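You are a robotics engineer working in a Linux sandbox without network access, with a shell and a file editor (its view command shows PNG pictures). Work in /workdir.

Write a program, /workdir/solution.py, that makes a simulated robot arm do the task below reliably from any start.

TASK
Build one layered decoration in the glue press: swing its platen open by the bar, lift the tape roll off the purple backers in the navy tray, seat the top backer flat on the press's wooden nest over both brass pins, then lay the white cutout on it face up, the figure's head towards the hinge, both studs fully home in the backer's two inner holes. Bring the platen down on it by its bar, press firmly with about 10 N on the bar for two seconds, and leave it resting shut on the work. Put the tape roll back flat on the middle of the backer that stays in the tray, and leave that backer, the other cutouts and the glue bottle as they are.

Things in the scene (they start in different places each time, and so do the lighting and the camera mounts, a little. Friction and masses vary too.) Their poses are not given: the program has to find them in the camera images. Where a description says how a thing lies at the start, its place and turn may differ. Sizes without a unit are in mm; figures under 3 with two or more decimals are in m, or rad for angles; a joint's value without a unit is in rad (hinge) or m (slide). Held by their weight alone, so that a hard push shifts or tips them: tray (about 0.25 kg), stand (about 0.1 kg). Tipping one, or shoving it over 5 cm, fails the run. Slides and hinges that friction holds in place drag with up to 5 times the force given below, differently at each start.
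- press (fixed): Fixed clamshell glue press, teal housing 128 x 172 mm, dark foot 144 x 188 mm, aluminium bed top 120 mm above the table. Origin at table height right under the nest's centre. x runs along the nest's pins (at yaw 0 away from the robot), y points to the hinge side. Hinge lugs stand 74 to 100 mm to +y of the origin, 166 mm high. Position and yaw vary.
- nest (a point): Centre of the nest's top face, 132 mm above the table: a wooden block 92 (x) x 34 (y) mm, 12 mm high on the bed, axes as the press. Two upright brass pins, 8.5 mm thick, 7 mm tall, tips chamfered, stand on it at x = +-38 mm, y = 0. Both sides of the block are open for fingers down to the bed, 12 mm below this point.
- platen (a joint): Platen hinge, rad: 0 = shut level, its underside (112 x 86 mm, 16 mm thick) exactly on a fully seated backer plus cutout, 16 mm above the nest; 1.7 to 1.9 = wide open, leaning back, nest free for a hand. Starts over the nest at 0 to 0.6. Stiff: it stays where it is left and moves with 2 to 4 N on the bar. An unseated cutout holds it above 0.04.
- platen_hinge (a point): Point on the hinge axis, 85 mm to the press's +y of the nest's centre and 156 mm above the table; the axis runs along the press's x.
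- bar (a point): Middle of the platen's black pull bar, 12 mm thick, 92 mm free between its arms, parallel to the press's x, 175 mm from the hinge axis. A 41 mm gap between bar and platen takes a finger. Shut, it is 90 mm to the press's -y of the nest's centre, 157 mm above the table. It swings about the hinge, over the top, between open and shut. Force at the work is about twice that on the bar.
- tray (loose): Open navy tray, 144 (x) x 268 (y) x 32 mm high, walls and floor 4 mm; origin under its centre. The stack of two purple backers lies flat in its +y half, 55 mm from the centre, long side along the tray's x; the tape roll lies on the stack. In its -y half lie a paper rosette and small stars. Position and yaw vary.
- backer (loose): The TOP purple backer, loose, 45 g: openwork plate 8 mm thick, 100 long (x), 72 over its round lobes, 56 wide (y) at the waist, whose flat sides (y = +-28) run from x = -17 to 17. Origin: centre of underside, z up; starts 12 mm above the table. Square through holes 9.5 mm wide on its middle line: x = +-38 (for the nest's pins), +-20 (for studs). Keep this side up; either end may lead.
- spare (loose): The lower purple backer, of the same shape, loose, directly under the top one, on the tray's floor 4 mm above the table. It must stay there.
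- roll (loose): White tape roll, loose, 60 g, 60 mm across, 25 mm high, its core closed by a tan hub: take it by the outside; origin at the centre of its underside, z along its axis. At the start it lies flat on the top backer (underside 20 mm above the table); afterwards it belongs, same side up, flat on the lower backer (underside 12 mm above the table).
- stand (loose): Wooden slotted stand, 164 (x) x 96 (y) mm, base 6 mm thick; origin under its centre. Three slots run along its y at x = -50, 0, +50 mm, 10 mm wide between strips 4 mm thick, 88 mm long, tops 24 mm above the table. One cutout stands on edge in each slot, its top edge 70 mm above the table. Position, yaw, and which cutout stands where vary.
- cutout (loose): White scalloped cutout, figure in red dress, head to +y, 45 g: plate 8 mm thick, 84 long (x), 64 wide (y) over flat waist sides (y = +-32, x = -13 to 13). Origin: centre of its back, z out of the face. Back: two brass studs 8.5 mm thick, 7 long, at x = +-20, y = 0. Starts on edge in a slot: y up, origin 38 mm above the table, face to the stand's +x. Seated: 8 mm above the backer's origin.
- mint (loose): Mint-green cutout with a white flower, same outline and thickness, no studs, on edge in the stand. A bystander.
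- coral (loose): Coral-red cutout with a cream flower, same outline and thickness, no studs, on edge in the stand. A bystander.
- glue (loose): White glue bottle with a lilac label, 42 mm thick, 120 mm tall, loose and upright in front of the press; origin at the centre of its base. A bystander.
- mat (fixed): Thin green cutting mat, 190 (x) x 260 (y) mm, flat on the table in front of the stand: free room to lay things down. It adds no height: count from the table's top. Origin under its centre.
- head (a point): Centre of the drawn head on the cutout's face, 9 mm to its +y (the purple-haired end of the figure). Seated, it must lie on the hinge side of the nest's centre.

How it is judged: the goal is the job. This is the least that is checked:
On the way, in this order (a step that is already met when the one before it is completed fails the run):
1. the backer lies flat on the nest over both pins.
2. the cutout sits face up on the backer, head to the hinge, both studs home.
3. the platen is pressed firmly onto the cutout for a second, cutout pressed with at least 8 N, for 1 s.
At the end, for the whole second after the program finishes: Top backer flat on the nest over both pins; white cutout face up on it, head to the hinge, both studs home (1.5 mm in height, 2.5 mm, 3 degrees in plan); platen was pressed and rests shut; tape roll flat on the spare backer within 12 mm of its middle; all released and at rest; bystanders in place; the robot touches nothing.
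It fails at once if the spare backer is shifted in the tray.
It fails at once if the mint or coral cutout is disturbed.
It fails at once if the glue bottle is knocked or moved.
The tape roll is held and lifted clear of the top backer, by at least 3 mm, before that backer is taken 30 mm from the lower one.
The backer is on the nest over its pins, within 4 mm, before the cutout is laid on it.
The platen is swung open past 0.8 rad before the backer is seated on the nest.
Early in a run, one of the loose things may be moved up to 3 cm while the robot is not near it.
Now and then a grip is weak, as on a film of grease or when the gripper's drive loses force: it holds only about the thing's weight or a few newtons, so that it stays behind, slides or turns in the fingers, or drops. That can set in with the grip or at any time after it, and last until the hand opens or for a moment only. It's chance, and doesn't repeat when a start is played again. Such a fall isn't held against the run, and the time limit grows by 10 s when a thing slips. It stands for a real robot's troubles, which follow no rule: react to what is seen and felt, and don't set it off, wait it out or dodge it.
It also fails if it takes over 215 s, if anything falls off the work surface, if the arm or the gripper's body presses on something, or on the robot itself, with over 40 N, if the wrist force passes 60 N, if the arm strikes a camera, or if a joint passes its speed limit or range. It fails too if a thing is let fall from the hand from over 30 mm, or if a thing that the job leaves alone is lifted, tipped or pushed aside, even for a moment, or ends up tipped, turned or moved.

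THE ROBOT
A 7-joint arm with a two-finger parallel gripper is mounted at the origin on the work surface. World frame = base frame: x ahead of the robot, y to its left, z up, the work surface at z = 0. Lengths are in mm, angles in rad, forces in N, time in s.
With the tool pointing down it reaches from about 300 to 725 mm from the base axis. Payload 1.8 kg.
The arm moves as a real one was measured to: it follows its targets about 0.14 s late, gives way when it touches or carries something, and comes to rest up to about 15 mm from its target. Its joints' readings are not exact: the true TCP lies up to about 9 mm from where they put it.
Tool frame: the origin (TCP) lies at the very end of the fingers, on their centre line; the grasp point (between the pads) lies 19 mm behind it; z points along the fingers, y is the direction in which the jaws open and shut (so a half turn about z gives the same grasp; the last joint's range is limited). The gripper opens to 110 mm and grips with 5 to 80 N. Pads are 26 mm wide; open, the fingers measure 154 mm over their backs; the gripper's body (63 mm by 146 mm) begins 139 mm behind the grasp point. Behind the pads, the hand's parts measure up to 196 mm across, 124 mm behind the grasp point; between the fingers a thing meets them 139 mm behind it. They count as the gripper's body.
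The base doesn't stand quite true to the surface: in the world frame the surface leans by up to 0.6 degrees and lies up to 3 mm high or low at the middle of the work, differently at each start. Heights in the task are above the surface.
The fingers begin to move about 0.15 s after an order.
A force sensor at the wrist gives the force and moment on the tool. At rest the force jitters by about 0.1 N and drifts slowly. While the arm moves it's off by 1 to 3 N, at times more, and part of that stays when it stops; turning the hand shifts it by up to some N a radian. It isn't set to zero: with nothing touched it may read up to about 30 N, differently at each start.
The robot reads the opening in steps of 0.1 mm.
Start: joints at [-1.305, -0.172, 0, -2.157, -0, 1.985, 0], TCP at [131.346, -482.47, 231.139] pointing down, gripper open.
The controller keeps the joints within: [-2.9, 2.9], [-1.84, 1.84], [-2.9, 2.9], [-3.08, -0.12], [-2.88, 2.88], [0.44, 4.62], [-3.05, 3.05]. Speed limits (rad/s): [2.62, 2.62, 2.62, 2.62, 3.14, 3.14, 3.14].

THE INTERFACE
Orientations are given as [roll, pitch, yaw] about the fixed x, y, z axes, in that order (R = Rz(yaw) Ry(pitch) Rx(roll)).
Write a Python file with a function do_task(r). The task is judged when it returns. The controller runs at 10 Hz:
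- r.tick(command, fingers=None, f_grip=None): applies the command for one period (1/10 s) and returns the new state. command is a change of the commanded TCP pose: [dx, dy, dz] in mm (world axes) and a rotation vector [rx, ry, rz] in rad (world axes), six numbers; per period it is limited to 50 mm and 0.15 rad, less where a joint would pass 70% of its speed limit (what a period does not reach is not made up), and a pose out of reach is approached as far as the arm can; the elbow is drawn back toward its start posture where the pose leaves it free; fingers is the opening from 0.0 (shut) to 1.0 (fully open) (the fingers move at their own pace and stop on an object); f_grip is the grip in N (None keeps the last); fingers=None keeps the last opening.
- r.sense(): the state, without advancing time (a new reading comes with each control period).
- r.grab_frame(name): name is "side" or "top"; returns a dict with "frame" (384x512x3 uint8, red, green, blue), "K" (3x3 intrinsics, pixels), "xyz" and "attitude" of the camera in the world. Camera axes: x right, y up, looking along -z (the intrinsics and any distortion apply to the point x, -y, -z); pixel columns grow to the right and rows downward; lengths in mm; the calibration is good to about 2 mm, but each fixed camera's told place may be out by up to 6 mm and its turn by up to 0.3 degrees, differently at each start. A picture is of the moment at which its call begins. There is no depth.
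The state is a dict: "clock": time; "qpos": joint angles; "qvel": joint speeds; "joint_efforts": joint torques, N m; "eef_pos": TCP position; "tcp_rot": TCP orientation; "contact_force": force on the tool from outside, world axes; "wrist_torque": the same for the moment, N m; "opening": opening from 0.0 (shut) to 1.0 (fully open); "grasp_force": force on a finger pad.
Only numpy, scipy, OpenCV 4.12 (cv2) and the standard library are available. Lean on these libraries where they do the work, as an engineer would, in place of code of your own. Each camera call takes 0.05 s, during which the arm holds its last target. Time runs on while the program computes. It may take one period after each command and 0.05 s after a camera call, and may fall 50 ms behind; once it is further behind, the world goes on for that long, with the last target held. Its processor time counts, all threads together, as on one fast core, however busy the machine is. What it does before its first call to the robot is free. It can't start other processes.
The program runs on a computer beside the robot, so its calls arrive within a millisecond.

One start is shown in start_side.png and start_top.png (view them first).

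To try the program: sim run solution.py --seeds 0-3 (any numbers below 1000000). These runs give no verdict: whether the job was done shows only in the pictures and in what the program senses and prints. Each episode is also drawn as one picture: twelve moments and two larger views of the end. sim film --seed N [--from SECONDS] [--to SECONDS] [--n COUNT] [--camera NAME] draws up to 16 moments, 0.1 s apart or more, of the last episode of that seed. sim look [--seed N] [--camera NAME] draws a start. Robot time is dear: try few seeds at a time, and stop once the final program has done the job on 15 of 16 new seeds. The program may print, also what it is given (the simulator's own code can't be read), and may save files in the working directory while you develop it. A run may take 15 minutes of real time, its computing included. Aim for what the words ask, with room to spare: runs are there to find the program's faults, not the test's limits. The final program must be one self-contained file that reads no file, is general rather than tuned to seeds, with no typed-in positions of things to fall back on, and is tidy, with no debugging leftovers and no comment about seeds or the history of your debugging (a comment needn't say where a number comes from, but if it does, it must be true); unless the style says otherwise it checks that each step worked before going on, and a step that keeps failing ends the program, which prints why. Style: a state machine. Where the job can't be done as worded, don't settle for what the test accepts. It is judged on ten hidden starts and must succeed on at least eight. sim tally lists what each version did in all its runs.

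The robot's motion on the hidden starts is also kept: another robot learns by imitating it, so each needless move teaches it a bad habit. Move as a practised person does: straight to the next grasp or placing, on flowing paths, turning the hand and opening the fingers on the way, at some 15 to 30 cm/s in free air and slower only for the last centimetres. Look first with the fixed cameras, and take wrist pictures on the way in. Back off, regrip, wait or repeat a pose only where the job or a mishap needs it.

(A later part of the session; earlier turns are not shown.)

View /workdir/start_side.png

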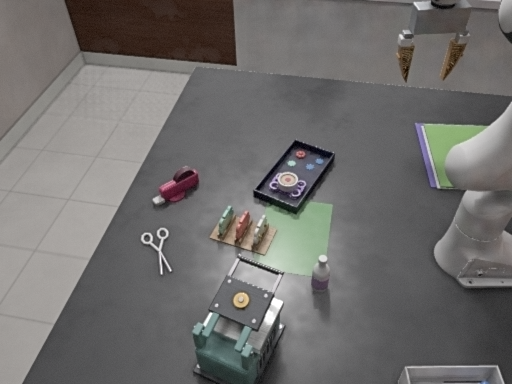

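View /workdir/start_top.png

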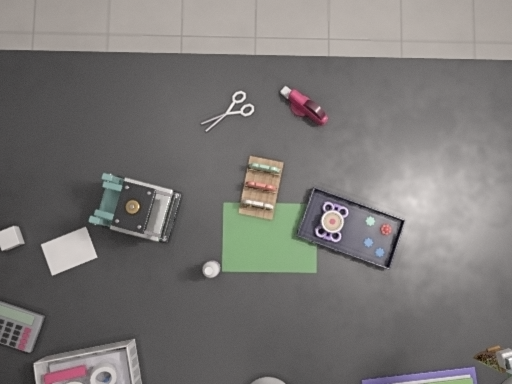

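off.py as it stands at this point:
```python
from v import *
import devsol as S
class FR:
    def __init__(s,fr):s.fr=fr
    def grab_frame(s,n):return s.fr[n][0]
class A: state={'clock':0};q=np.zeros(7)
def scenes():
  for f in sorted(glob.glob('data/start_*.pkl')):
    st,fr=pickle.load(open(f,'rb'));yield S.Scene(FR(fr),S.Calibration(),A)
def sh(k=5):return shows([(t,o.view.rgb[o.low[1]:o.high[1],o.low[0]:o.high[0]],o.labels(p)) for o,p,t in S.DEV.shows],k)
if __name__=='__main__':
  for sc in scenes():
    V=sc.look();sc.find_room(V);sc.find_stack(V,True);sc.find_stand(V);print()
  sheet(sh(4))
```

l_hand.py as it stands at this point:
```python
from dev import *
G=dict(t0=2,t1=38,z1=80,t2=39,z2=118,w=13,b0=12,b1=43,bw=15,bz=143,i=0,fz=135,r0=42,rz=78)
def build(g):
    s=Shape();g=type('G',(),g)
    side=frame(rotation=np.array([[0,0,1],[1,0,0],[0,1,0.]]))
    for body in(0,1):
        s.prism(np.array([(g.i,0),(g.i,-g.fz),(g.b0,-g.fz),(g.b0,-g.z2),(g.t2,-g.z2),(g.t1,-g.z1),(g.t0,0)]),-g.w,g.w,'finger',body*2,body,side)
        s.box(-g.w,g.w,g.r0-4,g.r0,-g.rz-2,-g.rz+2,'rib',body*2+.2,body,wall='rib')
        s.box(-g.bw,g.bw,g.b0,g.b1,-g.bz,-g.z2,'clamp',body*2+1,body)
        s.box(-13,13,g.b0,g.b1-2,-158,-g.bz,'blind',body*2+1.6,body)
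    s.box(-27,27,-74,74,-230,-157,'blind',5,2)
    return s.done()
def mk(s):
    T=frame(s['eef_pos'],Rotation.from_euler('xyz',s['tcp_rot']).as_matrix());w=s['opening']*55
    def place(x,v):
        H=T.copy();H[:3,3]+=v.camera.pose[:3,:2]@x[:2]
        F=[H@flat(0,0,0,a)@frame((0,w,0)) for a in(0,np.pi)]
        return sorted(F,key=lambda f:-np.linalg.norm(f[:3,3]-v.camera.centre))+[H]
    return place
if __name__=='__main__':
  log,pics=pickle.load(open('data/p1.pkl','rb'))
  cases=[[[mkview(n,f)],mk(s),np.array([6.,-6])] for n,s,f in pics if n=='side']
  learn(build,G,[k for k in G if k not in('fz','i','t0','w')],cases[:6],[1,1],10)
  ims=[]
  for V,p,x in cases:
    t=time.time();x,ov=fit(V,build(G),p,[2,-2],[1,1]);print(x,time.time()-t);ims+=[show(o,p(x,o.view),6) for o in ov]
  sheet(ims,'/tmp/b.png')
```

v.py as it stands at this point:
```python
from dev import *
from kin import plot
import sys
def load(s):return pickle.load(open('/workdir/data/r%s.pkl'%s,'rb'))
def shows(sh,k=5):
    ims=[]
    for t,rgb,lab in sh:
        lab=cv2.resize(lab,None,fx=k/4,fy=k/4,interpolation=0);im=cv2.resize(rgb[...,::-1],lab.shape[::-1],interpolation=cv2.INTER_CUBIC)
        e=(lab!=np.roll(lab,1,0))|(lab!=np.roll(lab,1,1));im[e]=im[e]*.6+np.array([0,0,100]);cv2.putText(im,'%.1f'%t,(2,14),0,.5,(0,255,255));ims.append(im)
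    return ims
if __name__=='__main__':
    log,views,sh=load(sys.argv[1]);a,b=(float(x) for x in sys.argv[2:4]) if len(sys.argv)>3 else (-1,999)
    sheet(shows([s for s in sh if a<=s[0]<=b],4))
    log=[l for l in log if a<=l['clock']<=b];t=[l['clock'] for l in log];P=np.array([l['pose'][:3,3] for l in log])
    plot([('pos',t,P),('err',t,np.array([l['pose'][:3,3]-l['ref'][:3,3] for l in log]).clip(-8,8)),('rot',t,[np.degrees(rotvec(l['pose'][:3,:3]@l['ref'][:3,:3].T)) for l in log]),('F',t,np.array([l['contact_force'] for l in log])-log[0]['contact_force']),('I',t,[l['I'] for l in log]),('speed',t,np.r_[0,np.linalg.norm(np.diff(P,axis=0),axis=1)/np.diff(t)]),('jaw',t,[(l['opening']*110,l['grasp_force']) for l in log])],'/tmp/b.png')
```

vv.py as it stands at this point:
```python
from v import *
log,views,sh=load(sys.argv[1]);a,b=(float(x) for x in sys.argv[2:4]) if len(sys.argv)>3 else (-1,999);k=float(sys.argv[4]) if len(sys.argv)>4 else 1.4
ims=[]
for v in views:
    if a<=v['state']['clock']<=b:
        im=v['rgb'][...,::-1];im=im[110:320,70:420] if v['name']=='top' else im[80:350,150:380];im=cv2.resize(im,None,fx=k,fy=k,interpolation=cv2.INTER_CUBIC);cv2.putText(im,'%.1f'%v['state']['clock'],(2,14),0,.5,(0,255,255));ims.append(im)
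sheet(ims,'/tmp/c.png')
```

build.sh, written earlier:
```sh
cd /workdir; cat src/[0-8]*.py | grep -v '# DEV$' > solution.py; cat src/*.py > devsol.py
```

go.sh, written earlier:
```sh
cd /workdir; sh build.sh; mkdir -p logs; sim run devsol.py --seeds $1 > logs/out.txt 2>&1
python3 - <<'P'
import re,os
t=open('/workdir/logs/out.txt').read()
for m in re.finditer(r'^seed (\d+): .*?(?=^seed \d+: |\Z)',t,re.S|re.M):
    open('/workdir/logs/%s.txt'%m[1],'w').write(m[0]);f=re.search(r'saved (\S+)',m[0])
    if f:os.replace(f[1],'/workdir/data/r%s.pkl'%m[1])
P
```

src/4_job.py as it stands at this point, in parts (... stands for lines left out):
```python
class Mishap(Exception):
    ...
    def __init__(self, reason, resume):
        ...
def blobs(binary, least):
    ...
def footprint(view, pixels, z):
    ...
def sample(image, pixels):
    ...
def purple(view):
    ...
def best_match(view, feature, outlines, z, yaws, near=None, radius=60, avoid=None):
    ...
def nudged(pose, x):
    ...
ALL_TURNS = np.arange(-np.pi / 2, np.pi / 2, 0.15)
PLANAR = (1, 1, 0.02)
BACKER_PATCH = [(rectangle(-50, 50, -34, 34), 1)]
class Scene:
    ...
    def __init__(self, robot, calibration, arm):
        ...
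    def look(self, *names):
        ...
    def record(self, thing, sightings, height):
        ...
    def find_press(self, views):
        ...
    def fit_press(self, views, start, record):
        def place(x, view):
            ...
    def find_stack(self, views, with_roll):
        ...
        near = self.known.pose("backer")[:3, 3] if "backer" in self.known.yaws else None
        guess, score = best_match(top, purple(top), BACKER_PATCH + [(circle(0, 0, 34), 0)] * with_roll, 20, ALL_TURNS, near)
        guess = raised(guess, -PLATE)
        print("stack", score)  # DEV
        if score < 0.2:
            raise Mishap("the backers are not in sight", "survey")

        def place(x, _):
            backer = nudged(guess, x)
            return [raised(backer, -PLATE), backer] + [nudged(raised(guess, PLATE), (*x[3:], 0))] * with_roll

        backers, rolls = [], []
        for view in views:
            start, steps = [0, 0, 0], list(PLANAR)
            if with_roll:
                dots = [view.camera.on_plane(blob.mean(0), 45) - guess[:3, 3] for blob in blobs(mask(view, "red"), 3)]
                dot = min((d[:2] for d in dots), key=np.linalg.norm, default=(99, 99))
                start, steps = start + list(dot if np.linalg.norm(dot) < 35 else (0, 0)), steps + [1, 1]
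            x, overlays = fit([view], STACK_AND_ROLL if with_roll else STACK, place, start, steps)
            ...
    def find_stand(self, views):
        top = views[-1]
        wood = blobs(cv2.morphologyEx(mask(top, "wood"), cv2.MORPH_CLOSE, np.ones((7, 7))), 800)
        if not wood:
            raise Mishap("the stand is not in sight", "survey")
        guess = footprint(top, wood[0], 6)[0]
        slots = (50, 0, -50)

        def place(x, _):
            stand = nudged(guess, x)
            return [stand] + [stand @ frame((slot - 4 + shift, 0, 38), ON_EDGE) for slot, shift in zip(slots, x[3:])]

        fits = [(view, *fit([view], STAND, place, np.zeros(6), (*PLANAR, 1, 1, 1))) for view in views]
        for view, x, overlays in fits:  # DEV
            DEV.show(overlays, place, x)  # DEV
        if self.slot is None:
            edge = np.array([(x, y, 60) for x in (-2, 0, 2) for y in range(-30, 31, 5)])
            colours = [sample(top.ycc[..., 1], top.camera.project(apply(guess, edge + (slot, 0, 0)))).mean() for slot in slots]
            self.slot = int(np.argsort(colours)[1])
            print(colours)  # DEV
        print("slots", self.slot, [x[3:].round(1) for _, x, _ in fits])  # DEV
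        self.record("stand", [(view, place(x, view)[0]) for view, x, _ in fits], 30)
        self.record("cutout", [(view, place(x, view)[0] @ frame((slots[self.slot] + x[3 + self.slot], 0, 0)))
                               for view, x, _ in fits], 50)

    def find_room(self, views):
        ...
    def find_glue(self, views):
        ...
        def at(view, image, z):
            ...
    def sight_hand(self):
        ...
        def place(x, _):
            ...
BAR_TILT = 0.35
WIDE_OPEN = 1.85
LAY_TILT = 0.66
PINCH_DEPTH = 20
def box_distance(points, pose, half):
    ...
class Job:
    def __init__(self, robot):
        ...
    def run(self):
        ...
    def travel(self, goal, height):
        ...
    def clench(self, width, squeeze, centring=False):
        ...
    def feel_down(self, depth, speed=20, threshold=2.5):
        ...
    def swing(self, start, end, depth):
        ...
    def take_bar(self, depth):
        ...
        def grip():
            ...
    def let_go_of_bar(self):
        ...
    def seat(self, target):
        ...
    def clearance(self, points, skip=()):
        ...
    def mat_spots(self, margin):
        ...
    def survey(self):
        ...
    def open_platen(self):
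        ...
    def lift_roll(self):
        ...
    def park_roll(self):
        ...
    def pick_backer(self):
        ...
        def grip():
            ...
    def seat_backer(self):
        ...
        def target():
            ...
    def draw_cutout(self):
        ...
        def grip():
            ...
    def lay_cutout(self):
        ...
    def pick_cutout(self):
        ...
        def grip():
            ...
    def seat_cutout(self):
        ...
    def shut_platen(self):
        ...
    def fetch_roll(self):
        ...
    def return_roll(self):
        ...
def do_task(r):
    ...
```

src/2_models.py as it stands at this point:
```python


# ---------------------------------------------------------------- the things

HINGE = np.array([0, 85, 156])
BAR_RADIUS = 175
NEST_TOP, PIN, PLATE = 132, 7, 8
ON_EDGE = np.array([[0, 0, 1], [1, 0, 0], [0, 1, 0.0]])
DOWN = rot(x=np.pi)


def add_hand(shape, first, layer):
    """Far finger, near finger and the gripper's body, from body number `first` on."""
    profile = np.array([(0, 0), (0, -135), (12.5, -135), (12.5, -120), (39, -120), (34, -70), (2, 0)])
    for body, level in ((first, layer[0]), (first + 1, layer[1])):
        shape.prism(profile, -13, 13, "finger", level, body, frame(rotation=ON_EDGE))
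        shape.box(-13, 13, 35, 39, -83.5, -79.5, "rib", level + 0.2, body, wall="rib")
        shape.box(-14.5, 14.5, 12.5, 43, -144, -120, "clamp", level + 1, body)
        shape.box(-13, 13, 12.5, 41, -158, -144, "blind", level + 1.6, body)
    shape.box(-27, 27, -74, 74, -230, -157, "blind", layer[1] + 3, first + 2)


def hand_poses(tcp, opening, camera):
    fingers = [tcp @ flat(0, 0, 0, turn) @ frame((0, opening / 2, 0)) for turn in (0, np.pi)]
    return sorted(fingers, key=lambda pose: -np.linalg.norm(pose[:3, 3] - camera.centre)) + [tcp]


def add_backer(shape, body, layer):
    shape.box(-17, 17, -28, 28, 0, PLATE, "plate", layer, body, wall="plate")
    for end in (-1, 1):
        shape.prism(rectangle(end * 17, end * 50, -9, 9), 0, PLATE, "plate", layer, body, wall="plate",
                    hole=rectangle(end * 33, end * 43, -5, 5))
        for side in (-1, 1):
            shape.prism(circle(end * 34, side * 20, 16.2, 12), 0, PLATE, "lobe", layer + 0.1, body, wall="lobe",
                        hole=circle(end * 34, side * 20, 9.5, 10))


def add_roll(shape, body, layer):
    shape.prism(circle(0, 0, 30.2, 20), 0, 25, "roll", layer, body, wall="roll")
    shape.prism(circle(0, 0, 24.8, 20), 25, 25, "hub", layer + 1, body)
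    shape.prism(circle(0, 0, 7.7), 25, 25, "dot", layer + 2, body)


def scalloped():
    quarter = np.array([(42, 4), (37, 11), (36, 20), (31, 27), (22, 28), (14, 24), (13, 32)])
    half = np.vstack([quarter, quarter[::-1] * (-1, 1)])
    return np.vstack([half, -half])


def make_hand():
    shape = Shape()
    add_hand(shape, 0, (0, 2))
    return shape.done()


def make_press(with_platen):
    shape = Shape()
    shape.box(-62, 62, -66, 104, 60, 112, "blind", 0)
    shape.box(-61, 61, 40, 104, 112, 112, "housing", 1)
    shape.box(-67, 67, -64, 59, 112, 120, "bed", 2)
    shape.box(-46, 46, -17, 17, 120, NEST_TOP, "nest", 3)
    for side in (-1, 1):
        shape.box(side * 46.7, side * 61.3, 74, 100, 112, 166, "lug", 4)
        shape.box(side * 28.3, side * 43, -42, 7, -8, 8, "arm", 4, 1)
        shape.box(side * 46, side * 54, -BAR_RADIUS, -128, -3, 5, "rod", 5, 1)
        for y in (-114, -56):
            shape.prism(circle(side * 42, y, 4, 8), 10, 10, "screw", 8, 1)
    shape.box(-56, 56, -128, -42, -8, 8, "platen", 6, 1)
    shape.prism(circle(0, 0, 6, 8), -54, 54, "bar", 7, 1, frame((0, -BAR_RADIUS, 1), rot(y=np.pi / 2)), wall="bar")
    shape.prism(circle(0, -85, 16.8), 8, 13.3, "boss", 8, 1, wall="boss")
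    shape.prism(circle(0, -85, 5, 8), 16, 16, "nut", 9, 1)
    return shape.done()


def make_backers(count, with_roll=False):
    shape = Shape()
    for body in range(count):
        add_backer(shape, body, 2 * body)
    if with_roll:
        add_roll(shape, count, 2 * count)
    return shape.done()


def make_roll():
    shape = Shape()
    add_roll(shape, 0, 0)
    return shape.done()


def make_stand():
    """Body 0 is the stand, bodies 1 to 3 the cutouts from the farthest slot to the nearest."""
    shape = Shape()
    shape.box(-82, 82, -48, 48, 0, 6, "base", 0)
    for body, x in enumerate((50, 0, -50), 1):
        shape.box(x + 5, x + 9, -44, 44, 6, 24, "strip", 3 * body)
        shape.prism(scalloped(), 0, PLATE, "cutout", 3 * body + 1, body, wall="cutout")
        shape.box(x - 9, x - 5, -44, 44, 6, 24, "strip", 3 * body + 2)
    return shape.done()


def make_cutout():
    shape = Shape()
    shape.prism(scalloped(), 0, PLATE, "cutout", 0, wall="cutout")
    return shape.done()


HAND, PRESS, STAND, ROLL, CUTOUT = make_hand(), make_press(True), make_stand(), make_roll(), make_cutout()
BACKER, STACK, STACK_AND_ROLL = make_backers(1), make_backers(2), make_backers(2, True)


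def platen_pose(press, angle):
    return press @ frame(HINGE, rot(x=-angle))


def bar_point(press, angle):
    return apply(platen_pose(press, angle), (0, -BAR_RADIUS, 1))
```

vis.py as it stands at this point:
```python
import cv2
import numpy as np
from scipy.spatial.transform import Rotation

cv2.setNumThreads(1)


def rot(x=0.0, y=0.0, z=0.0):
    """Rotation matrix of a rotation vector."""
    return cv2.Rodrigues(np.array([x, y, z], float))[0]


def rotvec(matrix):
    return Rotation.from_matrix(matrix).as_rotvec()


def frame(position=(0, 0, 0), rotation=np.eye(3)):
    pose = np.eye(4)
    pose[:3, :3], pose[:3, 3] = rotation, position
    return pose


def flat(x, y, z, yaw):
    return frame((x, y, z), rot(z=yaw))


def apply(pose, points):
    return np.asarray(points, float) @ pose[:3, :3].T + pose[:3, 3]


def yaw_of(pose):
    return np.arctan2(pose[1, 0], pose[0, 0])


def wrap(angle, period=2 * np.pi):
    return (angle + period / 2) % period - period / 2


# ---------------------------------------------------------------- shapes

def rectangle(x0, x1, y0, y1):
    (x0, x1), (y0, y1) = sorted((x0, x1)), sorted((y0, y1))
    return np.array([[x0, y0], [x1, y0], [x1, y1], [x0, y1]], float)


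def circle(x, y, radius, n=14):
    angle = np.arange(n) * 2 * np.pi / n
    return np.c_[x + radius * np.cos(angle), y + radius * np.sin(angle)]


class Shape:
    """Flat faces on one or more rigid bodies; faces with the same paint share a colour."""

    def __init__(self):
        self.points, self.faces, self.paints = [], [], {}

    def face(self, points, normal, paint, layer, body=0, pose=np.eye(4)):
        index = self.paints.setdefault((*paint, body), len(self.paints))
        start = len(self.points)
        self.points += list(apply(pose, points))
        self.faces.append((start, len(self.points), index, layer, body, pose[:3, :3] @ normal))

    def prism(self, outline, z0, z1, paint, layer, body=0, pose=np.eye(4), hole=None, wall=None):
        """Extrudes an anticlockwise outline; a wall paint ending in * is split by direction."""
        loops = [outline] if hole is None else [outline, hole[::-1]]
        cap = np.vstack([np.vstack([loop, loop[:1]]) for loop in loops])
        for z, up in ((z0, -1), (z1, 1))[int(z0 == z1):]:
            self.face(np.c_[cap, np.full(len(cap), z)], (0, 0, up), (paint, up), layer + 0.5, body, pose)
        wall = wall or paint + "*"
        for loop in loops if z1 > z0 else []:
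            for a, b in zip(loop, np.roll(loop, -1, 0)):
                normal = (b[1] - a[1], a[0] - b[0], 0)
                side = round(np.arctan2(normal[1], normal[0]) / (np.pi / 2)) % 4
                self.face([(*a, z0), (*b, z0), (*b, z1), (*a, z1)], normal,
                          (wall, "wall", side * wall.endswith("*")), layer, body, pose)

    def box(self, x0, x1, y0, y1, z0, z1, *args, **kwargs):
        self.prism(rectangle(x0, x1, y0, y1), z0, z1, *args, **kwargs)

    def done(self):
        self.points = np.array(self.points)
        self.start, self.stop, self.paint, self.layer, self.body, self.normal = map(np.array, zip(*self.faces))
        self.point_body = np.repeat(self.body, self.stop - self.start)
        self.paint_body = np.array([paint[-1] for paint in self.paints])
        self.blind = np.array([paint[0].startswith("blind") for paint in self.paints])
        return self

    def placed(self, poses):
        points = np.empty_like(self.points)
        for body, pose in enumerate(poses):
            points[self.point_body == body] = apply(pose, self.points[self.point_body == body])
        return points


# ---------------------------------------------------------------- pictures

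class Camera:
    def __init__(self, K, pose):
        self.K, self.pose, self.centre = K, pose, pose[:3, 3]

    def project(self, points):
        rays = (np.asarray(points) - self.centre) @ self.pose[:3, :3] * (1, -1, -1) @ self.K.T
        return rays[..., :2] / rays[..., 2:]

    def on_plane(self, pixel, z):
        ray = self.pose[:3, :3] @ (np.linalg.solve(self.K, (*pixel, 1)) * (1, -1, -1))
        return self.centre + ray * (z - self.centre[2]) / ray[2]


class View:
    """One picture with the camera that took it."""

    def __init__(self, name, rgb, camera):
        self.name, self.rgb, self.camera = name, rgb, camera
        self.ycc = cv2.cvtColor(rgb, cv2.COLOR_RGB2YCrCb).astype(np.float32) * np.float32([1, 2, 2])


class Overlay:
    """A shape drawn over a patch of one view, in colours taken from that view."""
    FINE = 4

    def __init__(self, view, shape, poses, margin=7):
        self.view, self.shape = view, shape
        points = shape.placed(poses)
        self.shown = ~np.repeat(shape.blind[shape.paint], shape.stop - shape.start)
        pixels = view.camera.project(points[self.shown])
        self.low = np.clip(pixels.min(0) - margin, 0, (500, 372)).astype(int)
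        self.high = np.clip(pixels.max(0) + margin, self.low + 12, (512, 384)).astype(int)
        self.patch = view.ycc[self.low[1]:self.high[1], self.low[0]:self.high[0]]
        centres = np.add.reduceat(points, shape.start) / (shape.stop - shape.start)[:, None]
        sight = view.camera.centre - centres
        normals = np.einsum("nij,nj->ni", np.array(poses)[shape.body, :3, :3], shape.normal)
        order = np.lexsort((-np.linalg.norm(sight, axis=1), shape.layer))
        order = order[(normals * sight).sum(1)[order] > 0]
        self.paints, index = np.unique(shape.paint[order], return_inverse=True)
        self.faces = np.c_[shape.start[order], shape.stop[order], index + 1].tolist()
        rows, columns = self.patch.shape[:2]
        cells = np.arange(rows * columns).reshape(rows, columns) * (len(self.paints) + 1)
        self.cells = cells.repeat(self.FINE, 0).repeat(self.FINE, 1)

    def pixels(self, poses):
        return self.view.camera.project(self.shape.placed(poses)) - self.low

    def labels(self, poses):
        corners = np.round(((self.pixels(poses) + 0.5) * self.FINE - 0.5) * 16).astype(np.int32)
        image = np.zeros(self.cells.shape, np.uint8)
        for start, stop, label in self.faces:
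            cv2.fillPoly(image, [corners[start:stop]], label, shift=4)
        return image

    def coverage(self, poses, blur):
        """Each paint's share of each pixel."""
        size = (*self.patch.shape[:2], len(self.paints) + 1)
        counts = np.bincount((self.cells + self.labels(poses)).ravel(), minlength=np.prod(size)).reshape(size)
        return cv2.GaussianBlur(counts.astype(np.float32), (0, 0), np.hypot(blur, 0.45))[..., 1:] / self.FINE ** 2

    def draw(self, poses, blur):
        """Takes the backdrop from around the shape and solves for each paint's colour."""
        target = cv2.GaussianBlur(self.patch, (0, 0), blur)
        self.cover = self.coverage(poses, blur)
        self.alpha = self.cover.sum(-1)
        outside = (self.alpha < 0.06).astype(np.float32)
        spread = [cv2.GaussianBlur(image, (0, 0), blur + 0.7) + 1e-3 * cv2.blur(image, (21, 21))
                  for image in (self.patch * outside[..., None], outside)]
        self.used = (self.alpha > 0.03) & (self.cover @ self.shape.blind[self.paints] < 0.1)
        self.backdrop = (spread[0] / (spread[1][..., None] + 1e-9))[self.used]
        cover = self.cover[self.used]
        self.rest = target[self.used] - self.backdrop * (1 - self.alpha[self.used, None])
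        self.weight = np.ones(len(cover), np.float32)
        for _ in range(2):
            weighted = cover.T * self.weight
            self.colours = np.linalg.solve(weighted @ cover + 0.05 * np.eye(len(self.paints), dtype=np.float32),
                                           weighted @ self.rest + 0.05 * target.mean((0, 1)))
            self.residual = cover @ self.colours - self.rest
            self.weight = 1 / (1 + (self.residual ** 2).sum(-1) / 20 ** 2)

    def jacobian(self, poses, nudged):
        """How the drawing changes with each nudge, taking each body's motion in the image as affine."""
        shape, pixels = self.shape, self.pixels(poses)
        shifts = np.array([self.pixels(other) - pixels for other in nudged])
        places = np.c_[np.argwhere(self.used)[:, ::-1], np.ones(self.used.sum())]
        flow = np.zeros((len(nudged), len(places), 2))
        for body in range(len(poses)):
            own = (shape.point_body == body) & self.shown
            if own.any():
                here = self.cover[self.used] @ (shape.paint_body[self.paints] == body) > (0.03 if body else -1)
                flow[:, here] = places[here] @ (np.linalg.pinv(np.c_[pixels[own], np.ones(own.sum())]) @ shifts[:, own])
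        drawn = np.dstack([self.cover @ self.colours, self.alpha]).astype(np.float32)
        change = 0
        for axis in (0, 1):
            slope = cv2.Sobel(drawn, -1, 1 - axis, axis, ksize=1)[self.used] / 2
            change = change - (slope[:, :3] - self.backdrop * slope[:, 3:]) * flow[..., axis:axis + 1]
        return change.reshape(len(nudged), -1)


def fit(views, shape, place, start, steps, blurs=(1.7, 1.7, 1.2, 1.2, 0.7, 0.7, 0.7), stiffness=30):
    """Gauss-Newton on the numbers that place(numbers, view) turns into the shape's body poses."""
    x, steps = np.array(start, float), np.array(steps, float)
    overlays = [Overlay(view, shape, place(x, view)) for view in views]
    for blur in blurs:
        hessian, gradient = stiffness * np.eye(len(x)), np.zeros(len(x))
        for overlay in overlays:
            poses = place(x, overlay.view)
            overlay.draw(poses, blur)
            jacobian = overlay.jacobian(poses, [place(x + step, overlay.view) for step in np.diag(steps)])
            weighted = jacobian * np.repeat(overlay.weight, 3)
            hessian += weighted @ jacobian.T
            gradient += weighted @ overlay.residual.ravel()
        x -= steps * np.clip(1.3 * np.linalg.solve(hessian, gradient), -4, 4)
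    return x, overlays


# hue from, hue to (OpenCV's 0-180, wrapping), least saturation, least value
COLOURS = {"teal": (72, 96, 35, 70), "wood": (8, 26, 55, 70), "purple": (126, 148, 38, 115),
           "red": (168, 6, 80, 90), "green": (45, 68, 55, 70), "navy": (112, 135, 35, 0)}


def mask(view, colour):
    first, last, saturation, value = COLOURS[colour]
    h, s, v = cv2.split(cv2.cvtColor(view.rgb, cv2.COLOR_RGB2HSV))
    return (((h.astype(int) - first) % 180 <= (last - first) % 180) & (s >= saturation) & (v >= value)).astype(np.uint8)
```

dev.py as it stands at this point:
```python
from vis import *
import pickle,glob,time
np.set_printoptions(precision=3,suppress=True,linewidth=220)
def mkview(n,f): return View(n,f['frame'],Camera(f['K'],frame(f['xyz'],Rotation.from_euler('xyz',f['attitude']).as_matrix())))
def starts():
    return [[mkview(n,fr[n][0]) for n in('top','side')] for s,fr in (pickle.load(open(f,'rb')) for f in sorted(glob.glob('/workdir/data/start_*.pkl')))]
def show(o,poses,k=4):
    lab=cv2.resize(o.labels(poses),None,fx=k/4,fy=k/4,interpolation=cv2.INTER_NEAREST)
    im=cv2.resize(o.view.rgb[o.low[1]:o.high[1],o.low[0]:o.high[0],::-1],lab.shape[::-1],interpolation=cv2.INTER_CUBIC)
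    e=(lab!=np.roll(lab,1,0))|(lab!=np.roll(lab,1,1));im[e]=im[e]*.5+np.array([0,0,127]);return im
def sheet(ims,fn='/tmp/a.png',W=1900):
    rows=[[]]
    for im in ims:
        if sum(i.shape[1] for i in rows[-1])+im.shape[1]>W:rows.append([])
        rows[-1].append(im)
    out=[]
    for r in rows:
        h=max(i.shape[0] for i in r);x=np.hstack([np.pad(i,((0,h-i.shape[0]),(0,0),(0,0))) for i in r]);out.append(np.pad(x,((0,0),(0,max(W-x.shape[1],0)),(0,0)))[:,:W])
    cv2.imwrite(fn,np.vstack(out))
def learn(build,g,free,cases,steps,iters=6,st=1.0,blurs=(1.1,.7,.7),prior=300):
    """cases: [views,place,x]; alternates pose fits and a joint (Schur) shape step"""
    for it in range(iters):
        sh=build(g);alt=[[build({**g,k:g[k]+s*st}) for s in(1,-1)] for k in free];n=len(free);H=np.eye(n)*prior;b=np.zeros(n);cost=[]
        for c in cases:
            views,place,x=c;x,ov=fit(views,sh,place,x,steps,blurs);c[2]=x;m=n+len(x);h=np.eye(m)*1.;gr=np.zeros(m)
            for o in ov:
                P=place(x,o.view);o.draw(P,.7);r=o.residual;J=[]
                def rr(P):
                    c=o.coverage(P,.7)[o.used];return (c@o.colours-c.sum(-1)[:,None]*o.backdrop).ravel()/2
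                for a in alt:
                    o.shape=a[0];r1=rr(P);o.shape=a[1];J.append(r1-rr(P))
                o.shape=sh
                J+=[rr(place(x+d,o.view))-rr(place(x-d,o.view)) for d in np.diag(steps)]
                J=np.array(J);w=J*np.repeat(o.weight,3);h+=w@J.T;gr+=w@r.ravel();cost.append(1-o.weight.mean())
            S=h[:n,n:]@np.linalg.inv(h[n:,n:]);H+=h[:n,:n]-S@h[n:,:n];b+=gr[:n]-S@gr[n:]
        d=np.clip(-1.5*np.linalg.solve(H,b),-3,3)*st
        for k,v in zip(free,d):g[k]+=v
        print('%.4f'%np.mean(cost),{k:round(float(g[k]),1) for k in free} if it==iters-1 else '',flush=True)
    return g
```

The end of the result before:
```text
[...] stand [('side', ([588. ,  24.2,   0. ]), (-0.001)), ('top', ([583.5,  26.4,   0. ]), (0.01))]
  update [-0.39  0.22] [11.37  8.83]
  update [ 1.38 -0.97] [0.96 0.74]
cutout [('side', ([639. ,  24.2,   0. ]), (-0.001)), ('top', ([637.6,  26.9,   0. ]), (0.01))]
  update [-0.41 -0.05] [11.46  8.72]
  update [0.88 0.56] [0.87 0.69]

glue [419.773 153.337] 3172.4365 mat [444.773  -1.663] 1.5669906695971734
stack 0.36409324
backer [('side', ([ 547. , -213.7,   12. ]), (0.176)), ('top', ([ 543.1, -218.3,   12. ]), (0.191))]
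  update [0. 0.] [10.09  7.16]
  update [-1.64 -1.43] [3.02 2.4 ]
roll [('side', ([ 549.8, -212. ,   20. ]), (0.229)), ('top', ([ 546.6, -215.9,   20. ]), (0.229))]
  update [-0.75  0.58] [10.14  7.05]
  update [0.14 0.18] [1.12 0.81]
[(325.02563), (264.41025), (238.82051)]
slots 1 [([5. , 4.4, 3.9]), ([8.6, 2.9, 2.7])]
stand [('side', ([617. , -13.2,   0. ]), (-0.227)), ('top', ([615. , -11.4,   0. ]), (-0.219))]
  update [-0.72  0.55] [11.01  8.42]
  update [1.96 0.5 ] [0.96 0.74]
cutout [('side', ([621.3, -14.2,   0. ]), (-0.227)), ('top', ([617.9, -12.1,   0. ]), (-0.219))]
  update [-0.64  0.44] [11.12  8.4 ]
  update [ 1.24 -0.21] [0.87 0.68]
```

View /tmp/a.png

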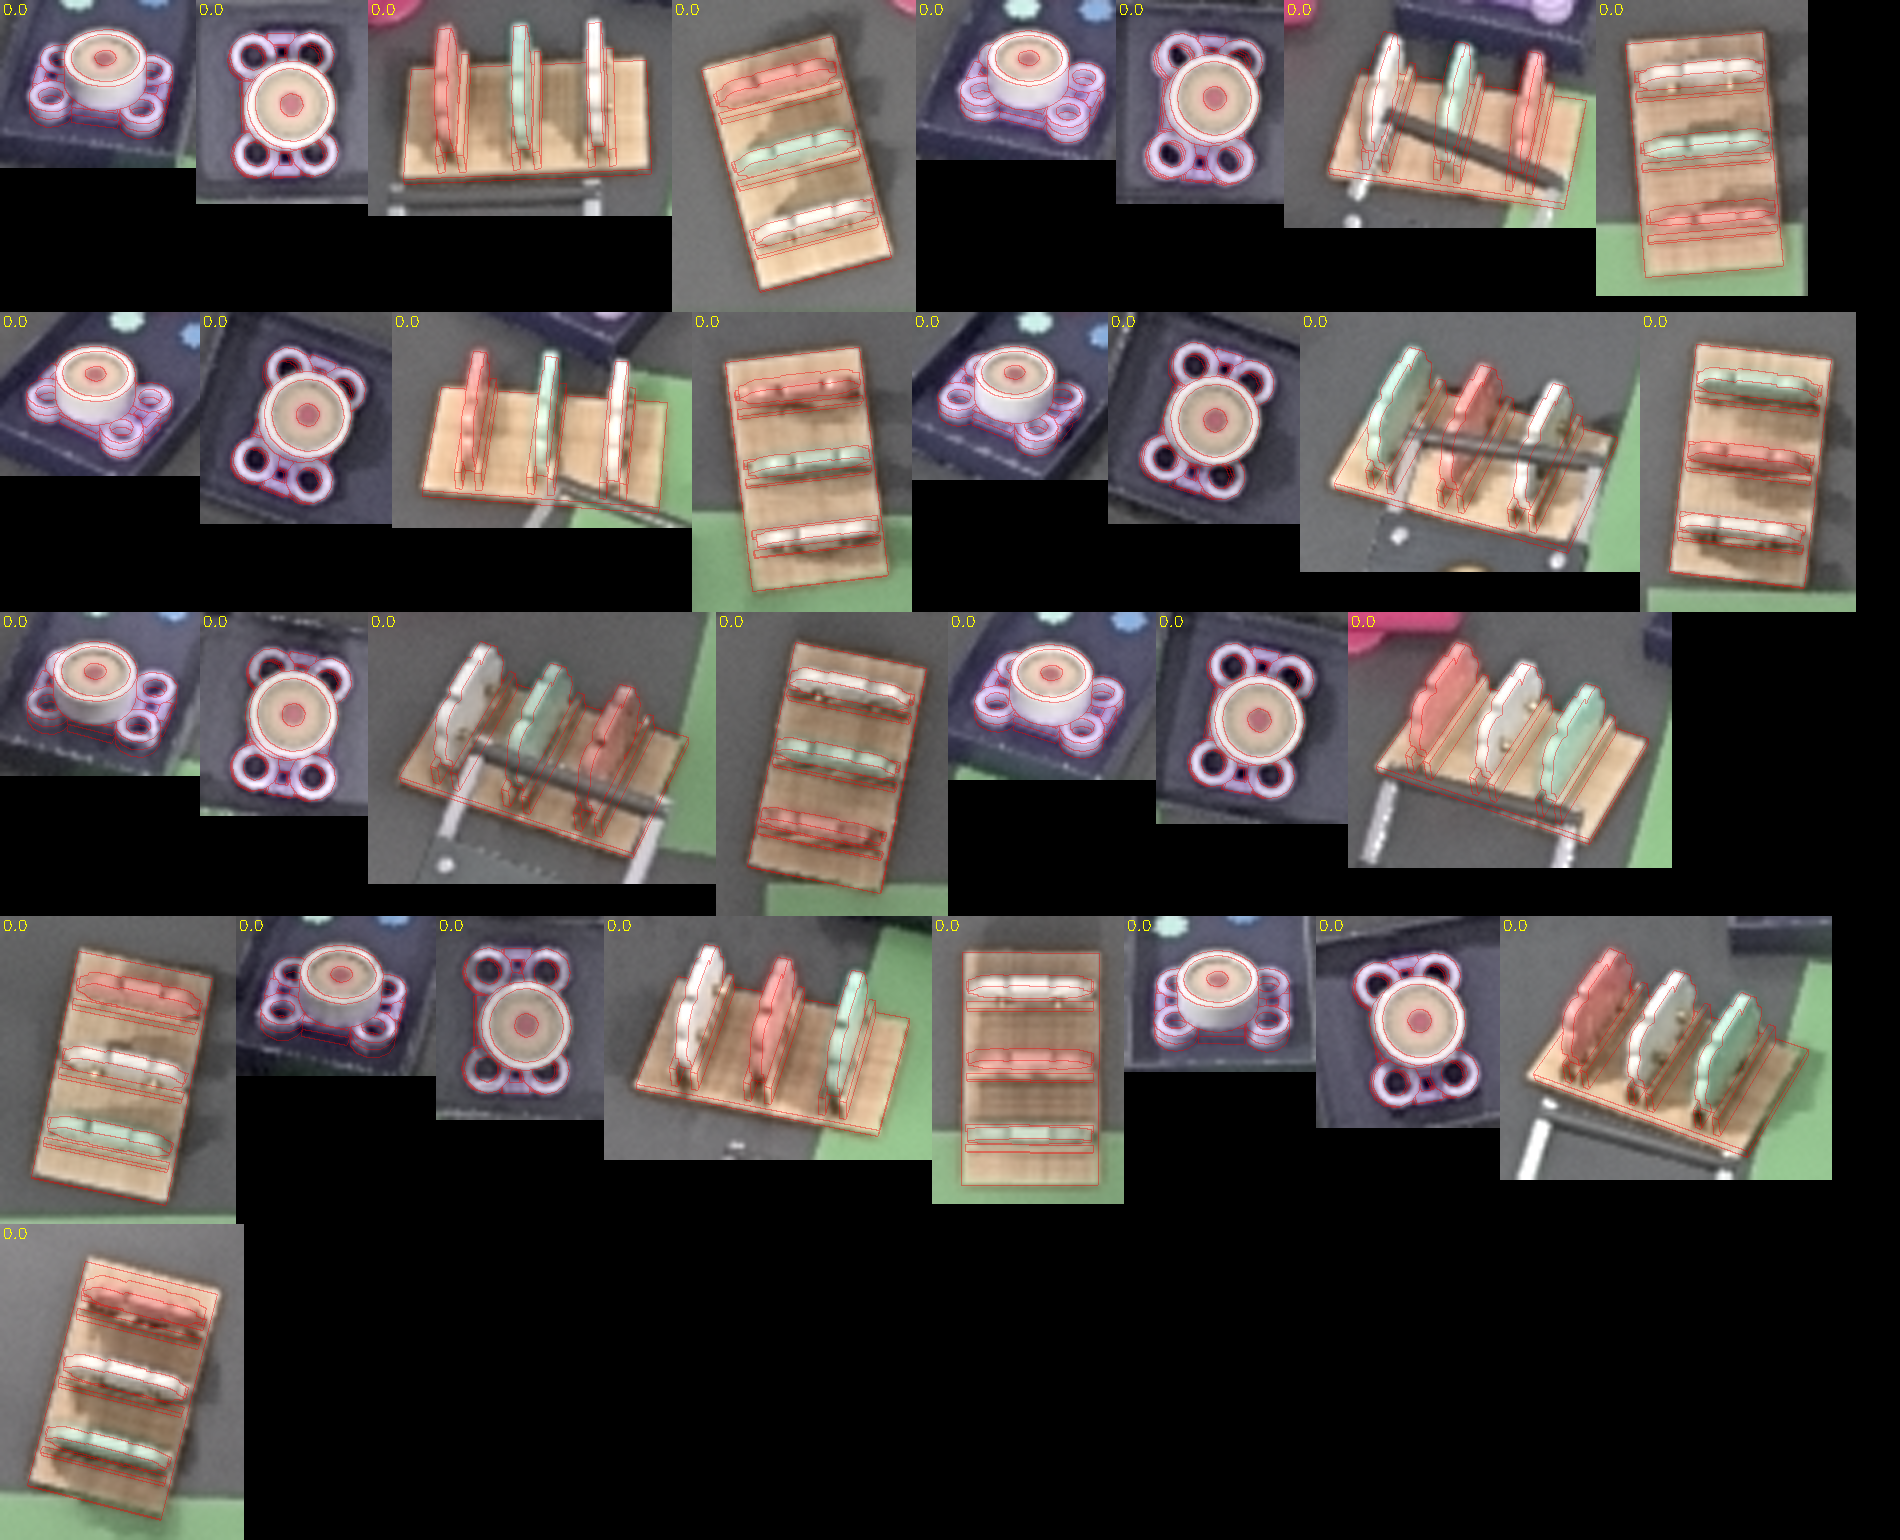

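```bash
cd /workdir; python3 - <<'E'
from dev import *
V=starts()
for i in(1,3):
  v=V[i][0];y=v.ycc
  print(y[235:250,:,:].mean(0)[[*range(305,326)]].T.round(0))
E
python3 - <<'E'
s=open('/workdir/src/4_job.py').read()
a=s.index("        def place(x, _):\n            stand = nudged");b=s.index("        if self.slot is None")
s=s[:a]+'''        def place(x, _):
            return [nudged(guess, x)]

        fits = [(view, *fit([view], STAND, place, (0, 0, 0), PLANAR)) for view in views]
        for view, x, overlays in fits:  # DEV
            DEV.show(overlays, place, x)  # DEV
'''+s[b:]
s=s.replace("slots[self.slot] + x[3 + self.slot]","slots[self.slot]").replace(", [x[3:].round(1) for _, x, _ in fits])",")")
open('/workdir/src/4_job.py','w').write(s)
s=open('/workdir/src/2_models.py').read()
a=s.index('    """Body 0 is the stand');b=s.index("def make_cutout")
s=s[:a]+'''    shape = Shape()
    shape.box(-82, 82, -48, 48, 0, 6, "wood", 0)
    for level, x in enumerate((50, 0, -50), 1):
        shape.box(x + 5, x + 9, -44, 44, 6, 24, "wood", 3 * level)
        shape.prism(scalloped(), 0, PLATE, f"face {level}", 3 * level + 1, 0, frame((x - 4, 0, 38), ON_EDGE), wall=f"rim {level}")
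        shape.box(x - 9, x - 5, -44, 44, 6, 24, "wood", 3 * level + 2)
    return shape.done()


'''+s[b:]
open('/workdir/src/2_models.py','w').write(s)
E
sh build.sh; python3 off.py | sed 's/np.float..//g;s/array//g' | grep -A2 ^stand
```

```text
[[172. 171. 171. 172. 173. 173. 176. 173. 121. 110. 115. 116. 117. 117. 117. 118. 118. 117. 118. 117. 118.]
 [224. 224. 224. 224. 224. 228. 230. 236. 243. 248. 254. 256. 257. 258. 258. 258. 258. 258. 258. 258. 258.]
 [224. 224. 224. 224. 224. 226. 229. 235. 242. 247. 252. 254. 255. 256. 256. 256. 257. 256. 256. 256. 257.]]
[[158. 159. 158. 158. 158. 158. 158. 158. 158. 158. 158. 158. 158. 158. 159. 161. 162. 144.  99.  95.  99.]
 [224. 224. 224. 224. 224. 224. 224. 224. 224. 224. 224. 224. 224. 224. 224. 227. 231. 237. 244. 248. 254.]
 [224. 224. 224. 224. 224. 224. 224. 224. 224. 224. 224. 224. 224. 224. 225. 227. 232. 237. 244. 250. 253.]]
stand [('side', ([649.9,  24.4,   0. ]), (0.263)), ('top', ([646.9,  34.6,   0. ]), (0.241))]
  update [-0.1  -1.43] [11.2   8.54]
  update [ 0.96 -0.26] [0.96 0.74]
--
stand [('side', ([587.5, -61.5,   0. ]), (0.08)), ('top', ([593.8, -60.7,   0. ]), (0.069))]
  update [1.2  0.96] [10.91  8.07]
  update [ 1.61 -0.55] [0.95 0.72]
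--
stand [('side', ([581.8, -31.3,   0. ]), (0.145)), ('top', ([580. , -38.4,   0. ]), (0.135))]
  update [-0.83  1.13] [10.78  8.15]
  update [0.03 0.41] [0.94 0.72]
--
stand [('side', ([630.1,  56.3,   0. ]), (-0.097)), ('top', ([630.8,  55.6,   0. ]), (-0.094))]
  update [-0.19  0.21] [11.46  8.79]
  update [0.18 0.52] [1.06 0.8 ]
--
stand [('side', ([624.3,  81.4,   0. ]), (-0.171)), ('top', ([620.9,  80.5,   0. ]), (-0.188))]
  update [-0.96  0.28] [11.69  9.42]
  update [0.52 0.45] [0.96 0.75]
--
stand [('side', ([641.8, -20.9,   0. ]), (-0.207)), ('top', ([639.5, -20.2,   0. ]), (-0.219))]
  update [-0.47  0.35] [10.89  8.22]
  update [ 1.13 -0.1 ] [0.99 0.76]
--
stand [('side', ([588.4,  25. ,   0. ]), (0.01)), ('top', ([584.4,  26.5,   0. ]), (0.006))]
  update [-0.39  0.22] [11.38  8.83]
  update [ 1.12 -0.78] [0.96 0.74]
--
stand [('side', ([620.9, -13.4,   0. ]), (-0.228)), ('top', ([618. , -12.1,   0. ]), (-0.225))]
  update [-0.72  0.55] [11.    8.41]
  update [1.8  0.17] [0.96 0.74]
```

```bash
cd /workdir; python3 - <<'E'
s=open('src/1_vis.py').read()
a=s.index("    def coverage(self");b=s.index("def fit(")
s=s[:a]+'''    def coverage(self, poses):
        """Each paint's share of each pixel."""
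        size = (*self.patch.shape[:2], len(self.paints) + 1)
        counts = np.bincount((self.cells + self.labels(poses)).ravel(), minlength=np.prod(size)).reshape(size)
        return counts[..., 1:].astype(np.float32) / self.FINE ** 2

    def draw(self, poses, blur):
        """Takes the backdrop from around the shape, solves for each paint's colour and compares.

        Brightness and colour are drawn apart, because the cameras smear colour much more.
        """
        self.sharp = self.coverage(poses)
        alpha = smooth(self.sharp.sum(-1, keepdims=True), blur + 0.3)[..., 0]
        hidden = smooth(self.sharp @ self.shape.blind[self.paints, None].astype(np.float32), blur + 0.3)[..., 0]
        self.used = (alpha > 0.03) & (hidden < 0.1)
        bands = []
        for patch, own, added in ((self.patch[..., :1], 0.35, blur), (self.patch[..., 1:], 1.7, blur - 0.4)):
            cover = smooth(self.sharp, np.hypot(own, added))
            alpha = cover.sum(-1, keepdims=True)
            outside = (alpha < 0.08).astype(np.float32)
            known = np.dstack([patch * outside, outside])
            known = (smooth(known, np.hypot(own, added) + 0.6) + 1e-3 * cv2.blur(known, (21, 21)))[self.used]
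            backdrop = known[:, :-1] / (known[:, -1:] + 1e-9)
            rest = smooth(patch, added)[self.used] - backdrop * (1 - alpha[self.used])
            bands.append((cover, alpha, backdrop, rest, patch.mean((0, 1))))
        self.weight = np.ones(self.used.sum(), np.float32)
        for _ in range(2):
            colours, residuals = [], []
            for cover, _, _, rest, mean in bands:
                cover = cover[self.used]
                weighted = cover.T * self.weight
                colours.append(np.linalg.solve(weighted @ cover + 0.05 * np.eye(len(self.paints), dtype=np.float32),
                                               weighted @ rest + 0.05 * mean))
                residuals.append(cover @ colours[-1] - rest)
            self.residual = np.hstack(residuals)
            self.weight = 1 / (1 + (self.residual ** 2).sum(-1) / 20 ** 2)
        self.colours, self.bands = np.hstack(colours), bands
        self.slopes = [np.hstack([slope(cover @ colour, axis)[self.used] - backdrop * slope(alpha, axis)[self.used]
                                  for (cover, alpha, backdrop, _, _), colour in zip(bands, colours)]) for axis in (0, 1)]

    def jacobian(self, poses, nudged):
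        """How the drawing changes with each nudge, taking each body's motion in the image as affine."""
        shape, pixels = self.shape, self.pixels(poses)
        shifts = np.array([self.pixels(other) - pixels for other in nudged])
        places = np.c_[np.argwhere(self.used)[:, ::-1], np.ones(self.used.sum())]
        flow = np.zeros((len(nudged), len(places), 2))
        cover = self.bands[0][0][self.used]
        for body in range(len(poses)):
            own = (shape.point_body == body) & self.shown
            if own.any():
                here = cover @ (shape.paint_body[self.paints] == body) > (0.02 if body else -1)
                flow[:, here] = places[here] @ (np.linalg.pinv(np.c_[pixels[own], np.ones(own.sum())]) @ shifts[:, own])
        return -(self.slopes[0] * flow[..., :1] + self.slopes[1] * flow[..., 1:]).reshape(len(nudged), -1)


'''+s[b:]
s=s.replace("class Overlay:",'''def smooth(image, sigma):
    return cv2.GaussianBlur(image, (2 * int(2.5 * sigma + 0.5) + 1,) * 2, sigma).reshape(image.shape)


def slope(image, axis):
    return cv2.Sobel(image, -1, 1 - axis, axis, ksize=1, scale=0.5).reshape(image.shape)


class Overlay:''')
open('src/1_vis.py','w').write(s);open('vis.py','w').write(s)
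s=open('dev.py').read()
s=s.replace("c=o.coverage(P,.7)[o.used];return (c@o.colours-c.sum(-1)[:,None]*o.backdrop).ravel()/2","c=o.coverage(P);a=smooth(c,.78)[o.used];b=smooth(c,1.73)[o.used];return np.hstack([a@o.colours[:,:1]-a.sum(-1)[:,None]*o.bands[0][2],b@o.colours[:,1:]-b.sum(-1)[:,None]*o.bands[1][2]]).ravel()/2")
open('dev.py','w').write(s)
E
sh build.sh; python3 off.py | sed 's/np.float..//g;s/array//g' | grep -A2 -E '^(stand|backer)' | paste - - - | grep -v '^--$' | cut -c1-230 >/dev/null;  OMP_NUM_THREADS=1 python3 l_hand.py | tail -9; sh go.sh 0; grep -v swing logs/out.txt| sed 's/np.float..//g;s/array//g'; python3 v.py 0; python3 vv.py 0 13 99
```

```text
0.1581 {'t1': 33.7, 'z1': 69.8, 't2': 39.2, 'z2': 120.2, 'b0': 12.3, 'b1': 43.1, 'bw': 14.1, 'bz': 146.3, 'r0': 38.6, 'rz': 82.4}
[ 1.358 -9.737] 0.07282471656799316
[ 4.867 -6.796] 0.04767942428588867
[ 5.719 -6.796] 0.041364431381225586
[ 6.189 -7.68 ] 0.05184817314147949
[ 5.579 -6.051] 0.047353506088256836
[ 6.166 -4.225] 0.042299747467041016
[ 3.817 -3.213] 0.060297489166259766
[ 3.525 -2.366] 0.0625314712524414
seed 0: ran (17.74 s, 0.79 s of it while the program computed)
  peaks (forces smoothed over 0.04 s; joint_speed as a share of its limit): {'wrist_N': 7.5, 'joint_speed': 0.32}
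  printed:
      0.0 s  survey
    press [('side', ([537.7, 217.6,   0. ]), (-0.243)), ('top', ([545.5, 218. ,   0. ]), (-0.243))]
      update [0. 0.] [14.02 11.63]
      update [0.12 3.16] [2.73 2.4 ]
    glue [394.47875977 213.65081787] 3926.054 mat [449.47875977   3.65081787] 1.5631920697763388
    stack 0.32597485
    backer [('side', ([ 583.7, -228. ,   12. ]), (-0.093)), ('top', ([ 592.2, -232.2,   12. ]), (-0.112))]
      update [1.28 0.28] [10.01  6.9 ]
      update [-1.52  0.15] [1.5  0.98]
    roll [('side', ([ 587.6, -228.7,   20. ]), (-0.071)), ('top', ([ 595.9, -233.6,   20. ]), (-0.071))]
      update [1.16 0.95] [10.08  6.83]
      update [-0.68  0.03] [1.07 0.75]
      0.0 s  open_platen
    hand [520. 138. 266.] [ 1.4 -2.8] 0.82
      update [-0.69 -1.39] [1.57 1.94]
    clench 8.429683257918551 45.000528395175934
    stack 0.3209783
    backer [('top', ([ 589. , -233.3,   12. ]), (-0.116))]
      update [0. 0.] [10.92 10.82]
    roll [('top', ([ 592.9, -234.8,   20. ]), (-0.071))]
      update [0. 0.] [11.09 10.98]
    [(268.10257), (243.23077), (313.53845)]
    slots 0
    stand [('top', ([590.5, -61.9,   0. ]), (0.072))]
      update [0. 0.] [11.  10.9]
    cutout [('top', ([640.4, -58.3,   0. ]), (0.072))]
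      update [0. 0.] [11.13 11.  ]
      8.3 s  lift_roll
    hand [ 593. -231.   92.] [ 2.  -3.8] 0.82
      update [-0.73 -1.33] [0.8  0.61]
    touch [ 593.4 -235.2   21.5] 5.6 0.8
      update [1.48] [2.56]
    platen 1.839257283617732
    glue [394.47875977 213.65081787] 4573.356 mat [449.47875977   3.65081787] 1.5631920697763388
    slots 0
    stand [('side', ([591. , -64.1,   0. ]), (0.087)), ('top', ([589.9, -60.5,   0. ]), (0.061))]
      update [0. 0.] [10.85  7.98]
      update [ 1.31 -0.42] [0.84 0.66]
    cutout [('side', ([640.8, -59.8,   0. ]), (0.087)), ('top', ([639.8, -57.5,   0. ]), (0.061))]
      update [-0.   -0.05] [10.94  7.93]
      update [ 0.52 -0.28] [0.83 0.65]
    clench 57.27565610859729 19.999985639587976
     14.1 s  park_roll
    touch [432.7 -93.7   4.9] 14.7 -0.7
      update [0.31] [1.02]
    stack 0.79420424
    Traceback (most recent call last):
      File "/workdir/devsol.py", line 1248, in do_task
        try:_do(r)
            ~~~^^^
      File "/workdir/devsol.py", line 1234, in do_task
        Job(r).run()
        ~~~~~~~~~~^^
      File "/workdir/devsol.py", line 832, in run
        state = getattr(self, state)()
      File "/workdir/devsol.py", line 1059, in park_roll
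        self.scene.find_stack(self.scene.look(), with_roll=False)
        ~~~~~~~~~~~~~~~~~~~~~^^^^^^^^^^^^^^^^^^^^^^^^^^^^^^^^^^^^
      File "/workdir/devsol.py", line 736, in find_stack
        x, overlays = fit([view], STACK_AND_ROLL if with_roll else STACK, place, start, steps)
                      ~~~^^^^^^^^^^^^^^^^^^^^^^^^^^^^^^^^^^^^^^^^^^^^^^^^^^^^^^^^^^^^^^^^^^^^^
      File "/workdir/devsol.py", line 223, in fit
        overlays = [Overlay(view, shape, place(x, view)) for view in views]
                                         ~~~~~^^^^^^^^^
      File "/workdir/devsol.py", line 727, in place
        return [raised(backer, -PLATE), backer] + [nudged(raised(guess, PLATE), (*x[3:], 0))] * with_roll
                                                   ~~~~~~^^^^^^^^^^^^^^^^^^^^^^^^^^^^^^^^^^^
      File "/workdir/devsol.py", line 642, in nudged
        return frame(pose[:3, 3] + (x[0], x[1], 0), rot(z=x[2]) @ pose[:3, :3])
                                          ~^^^
    IndexError: tuple index out of range
    
    saved /workdir/data/run_363659.pkl
seed 0 drawn, picture: /workdir/pics/film_12_0.png
1 run
```

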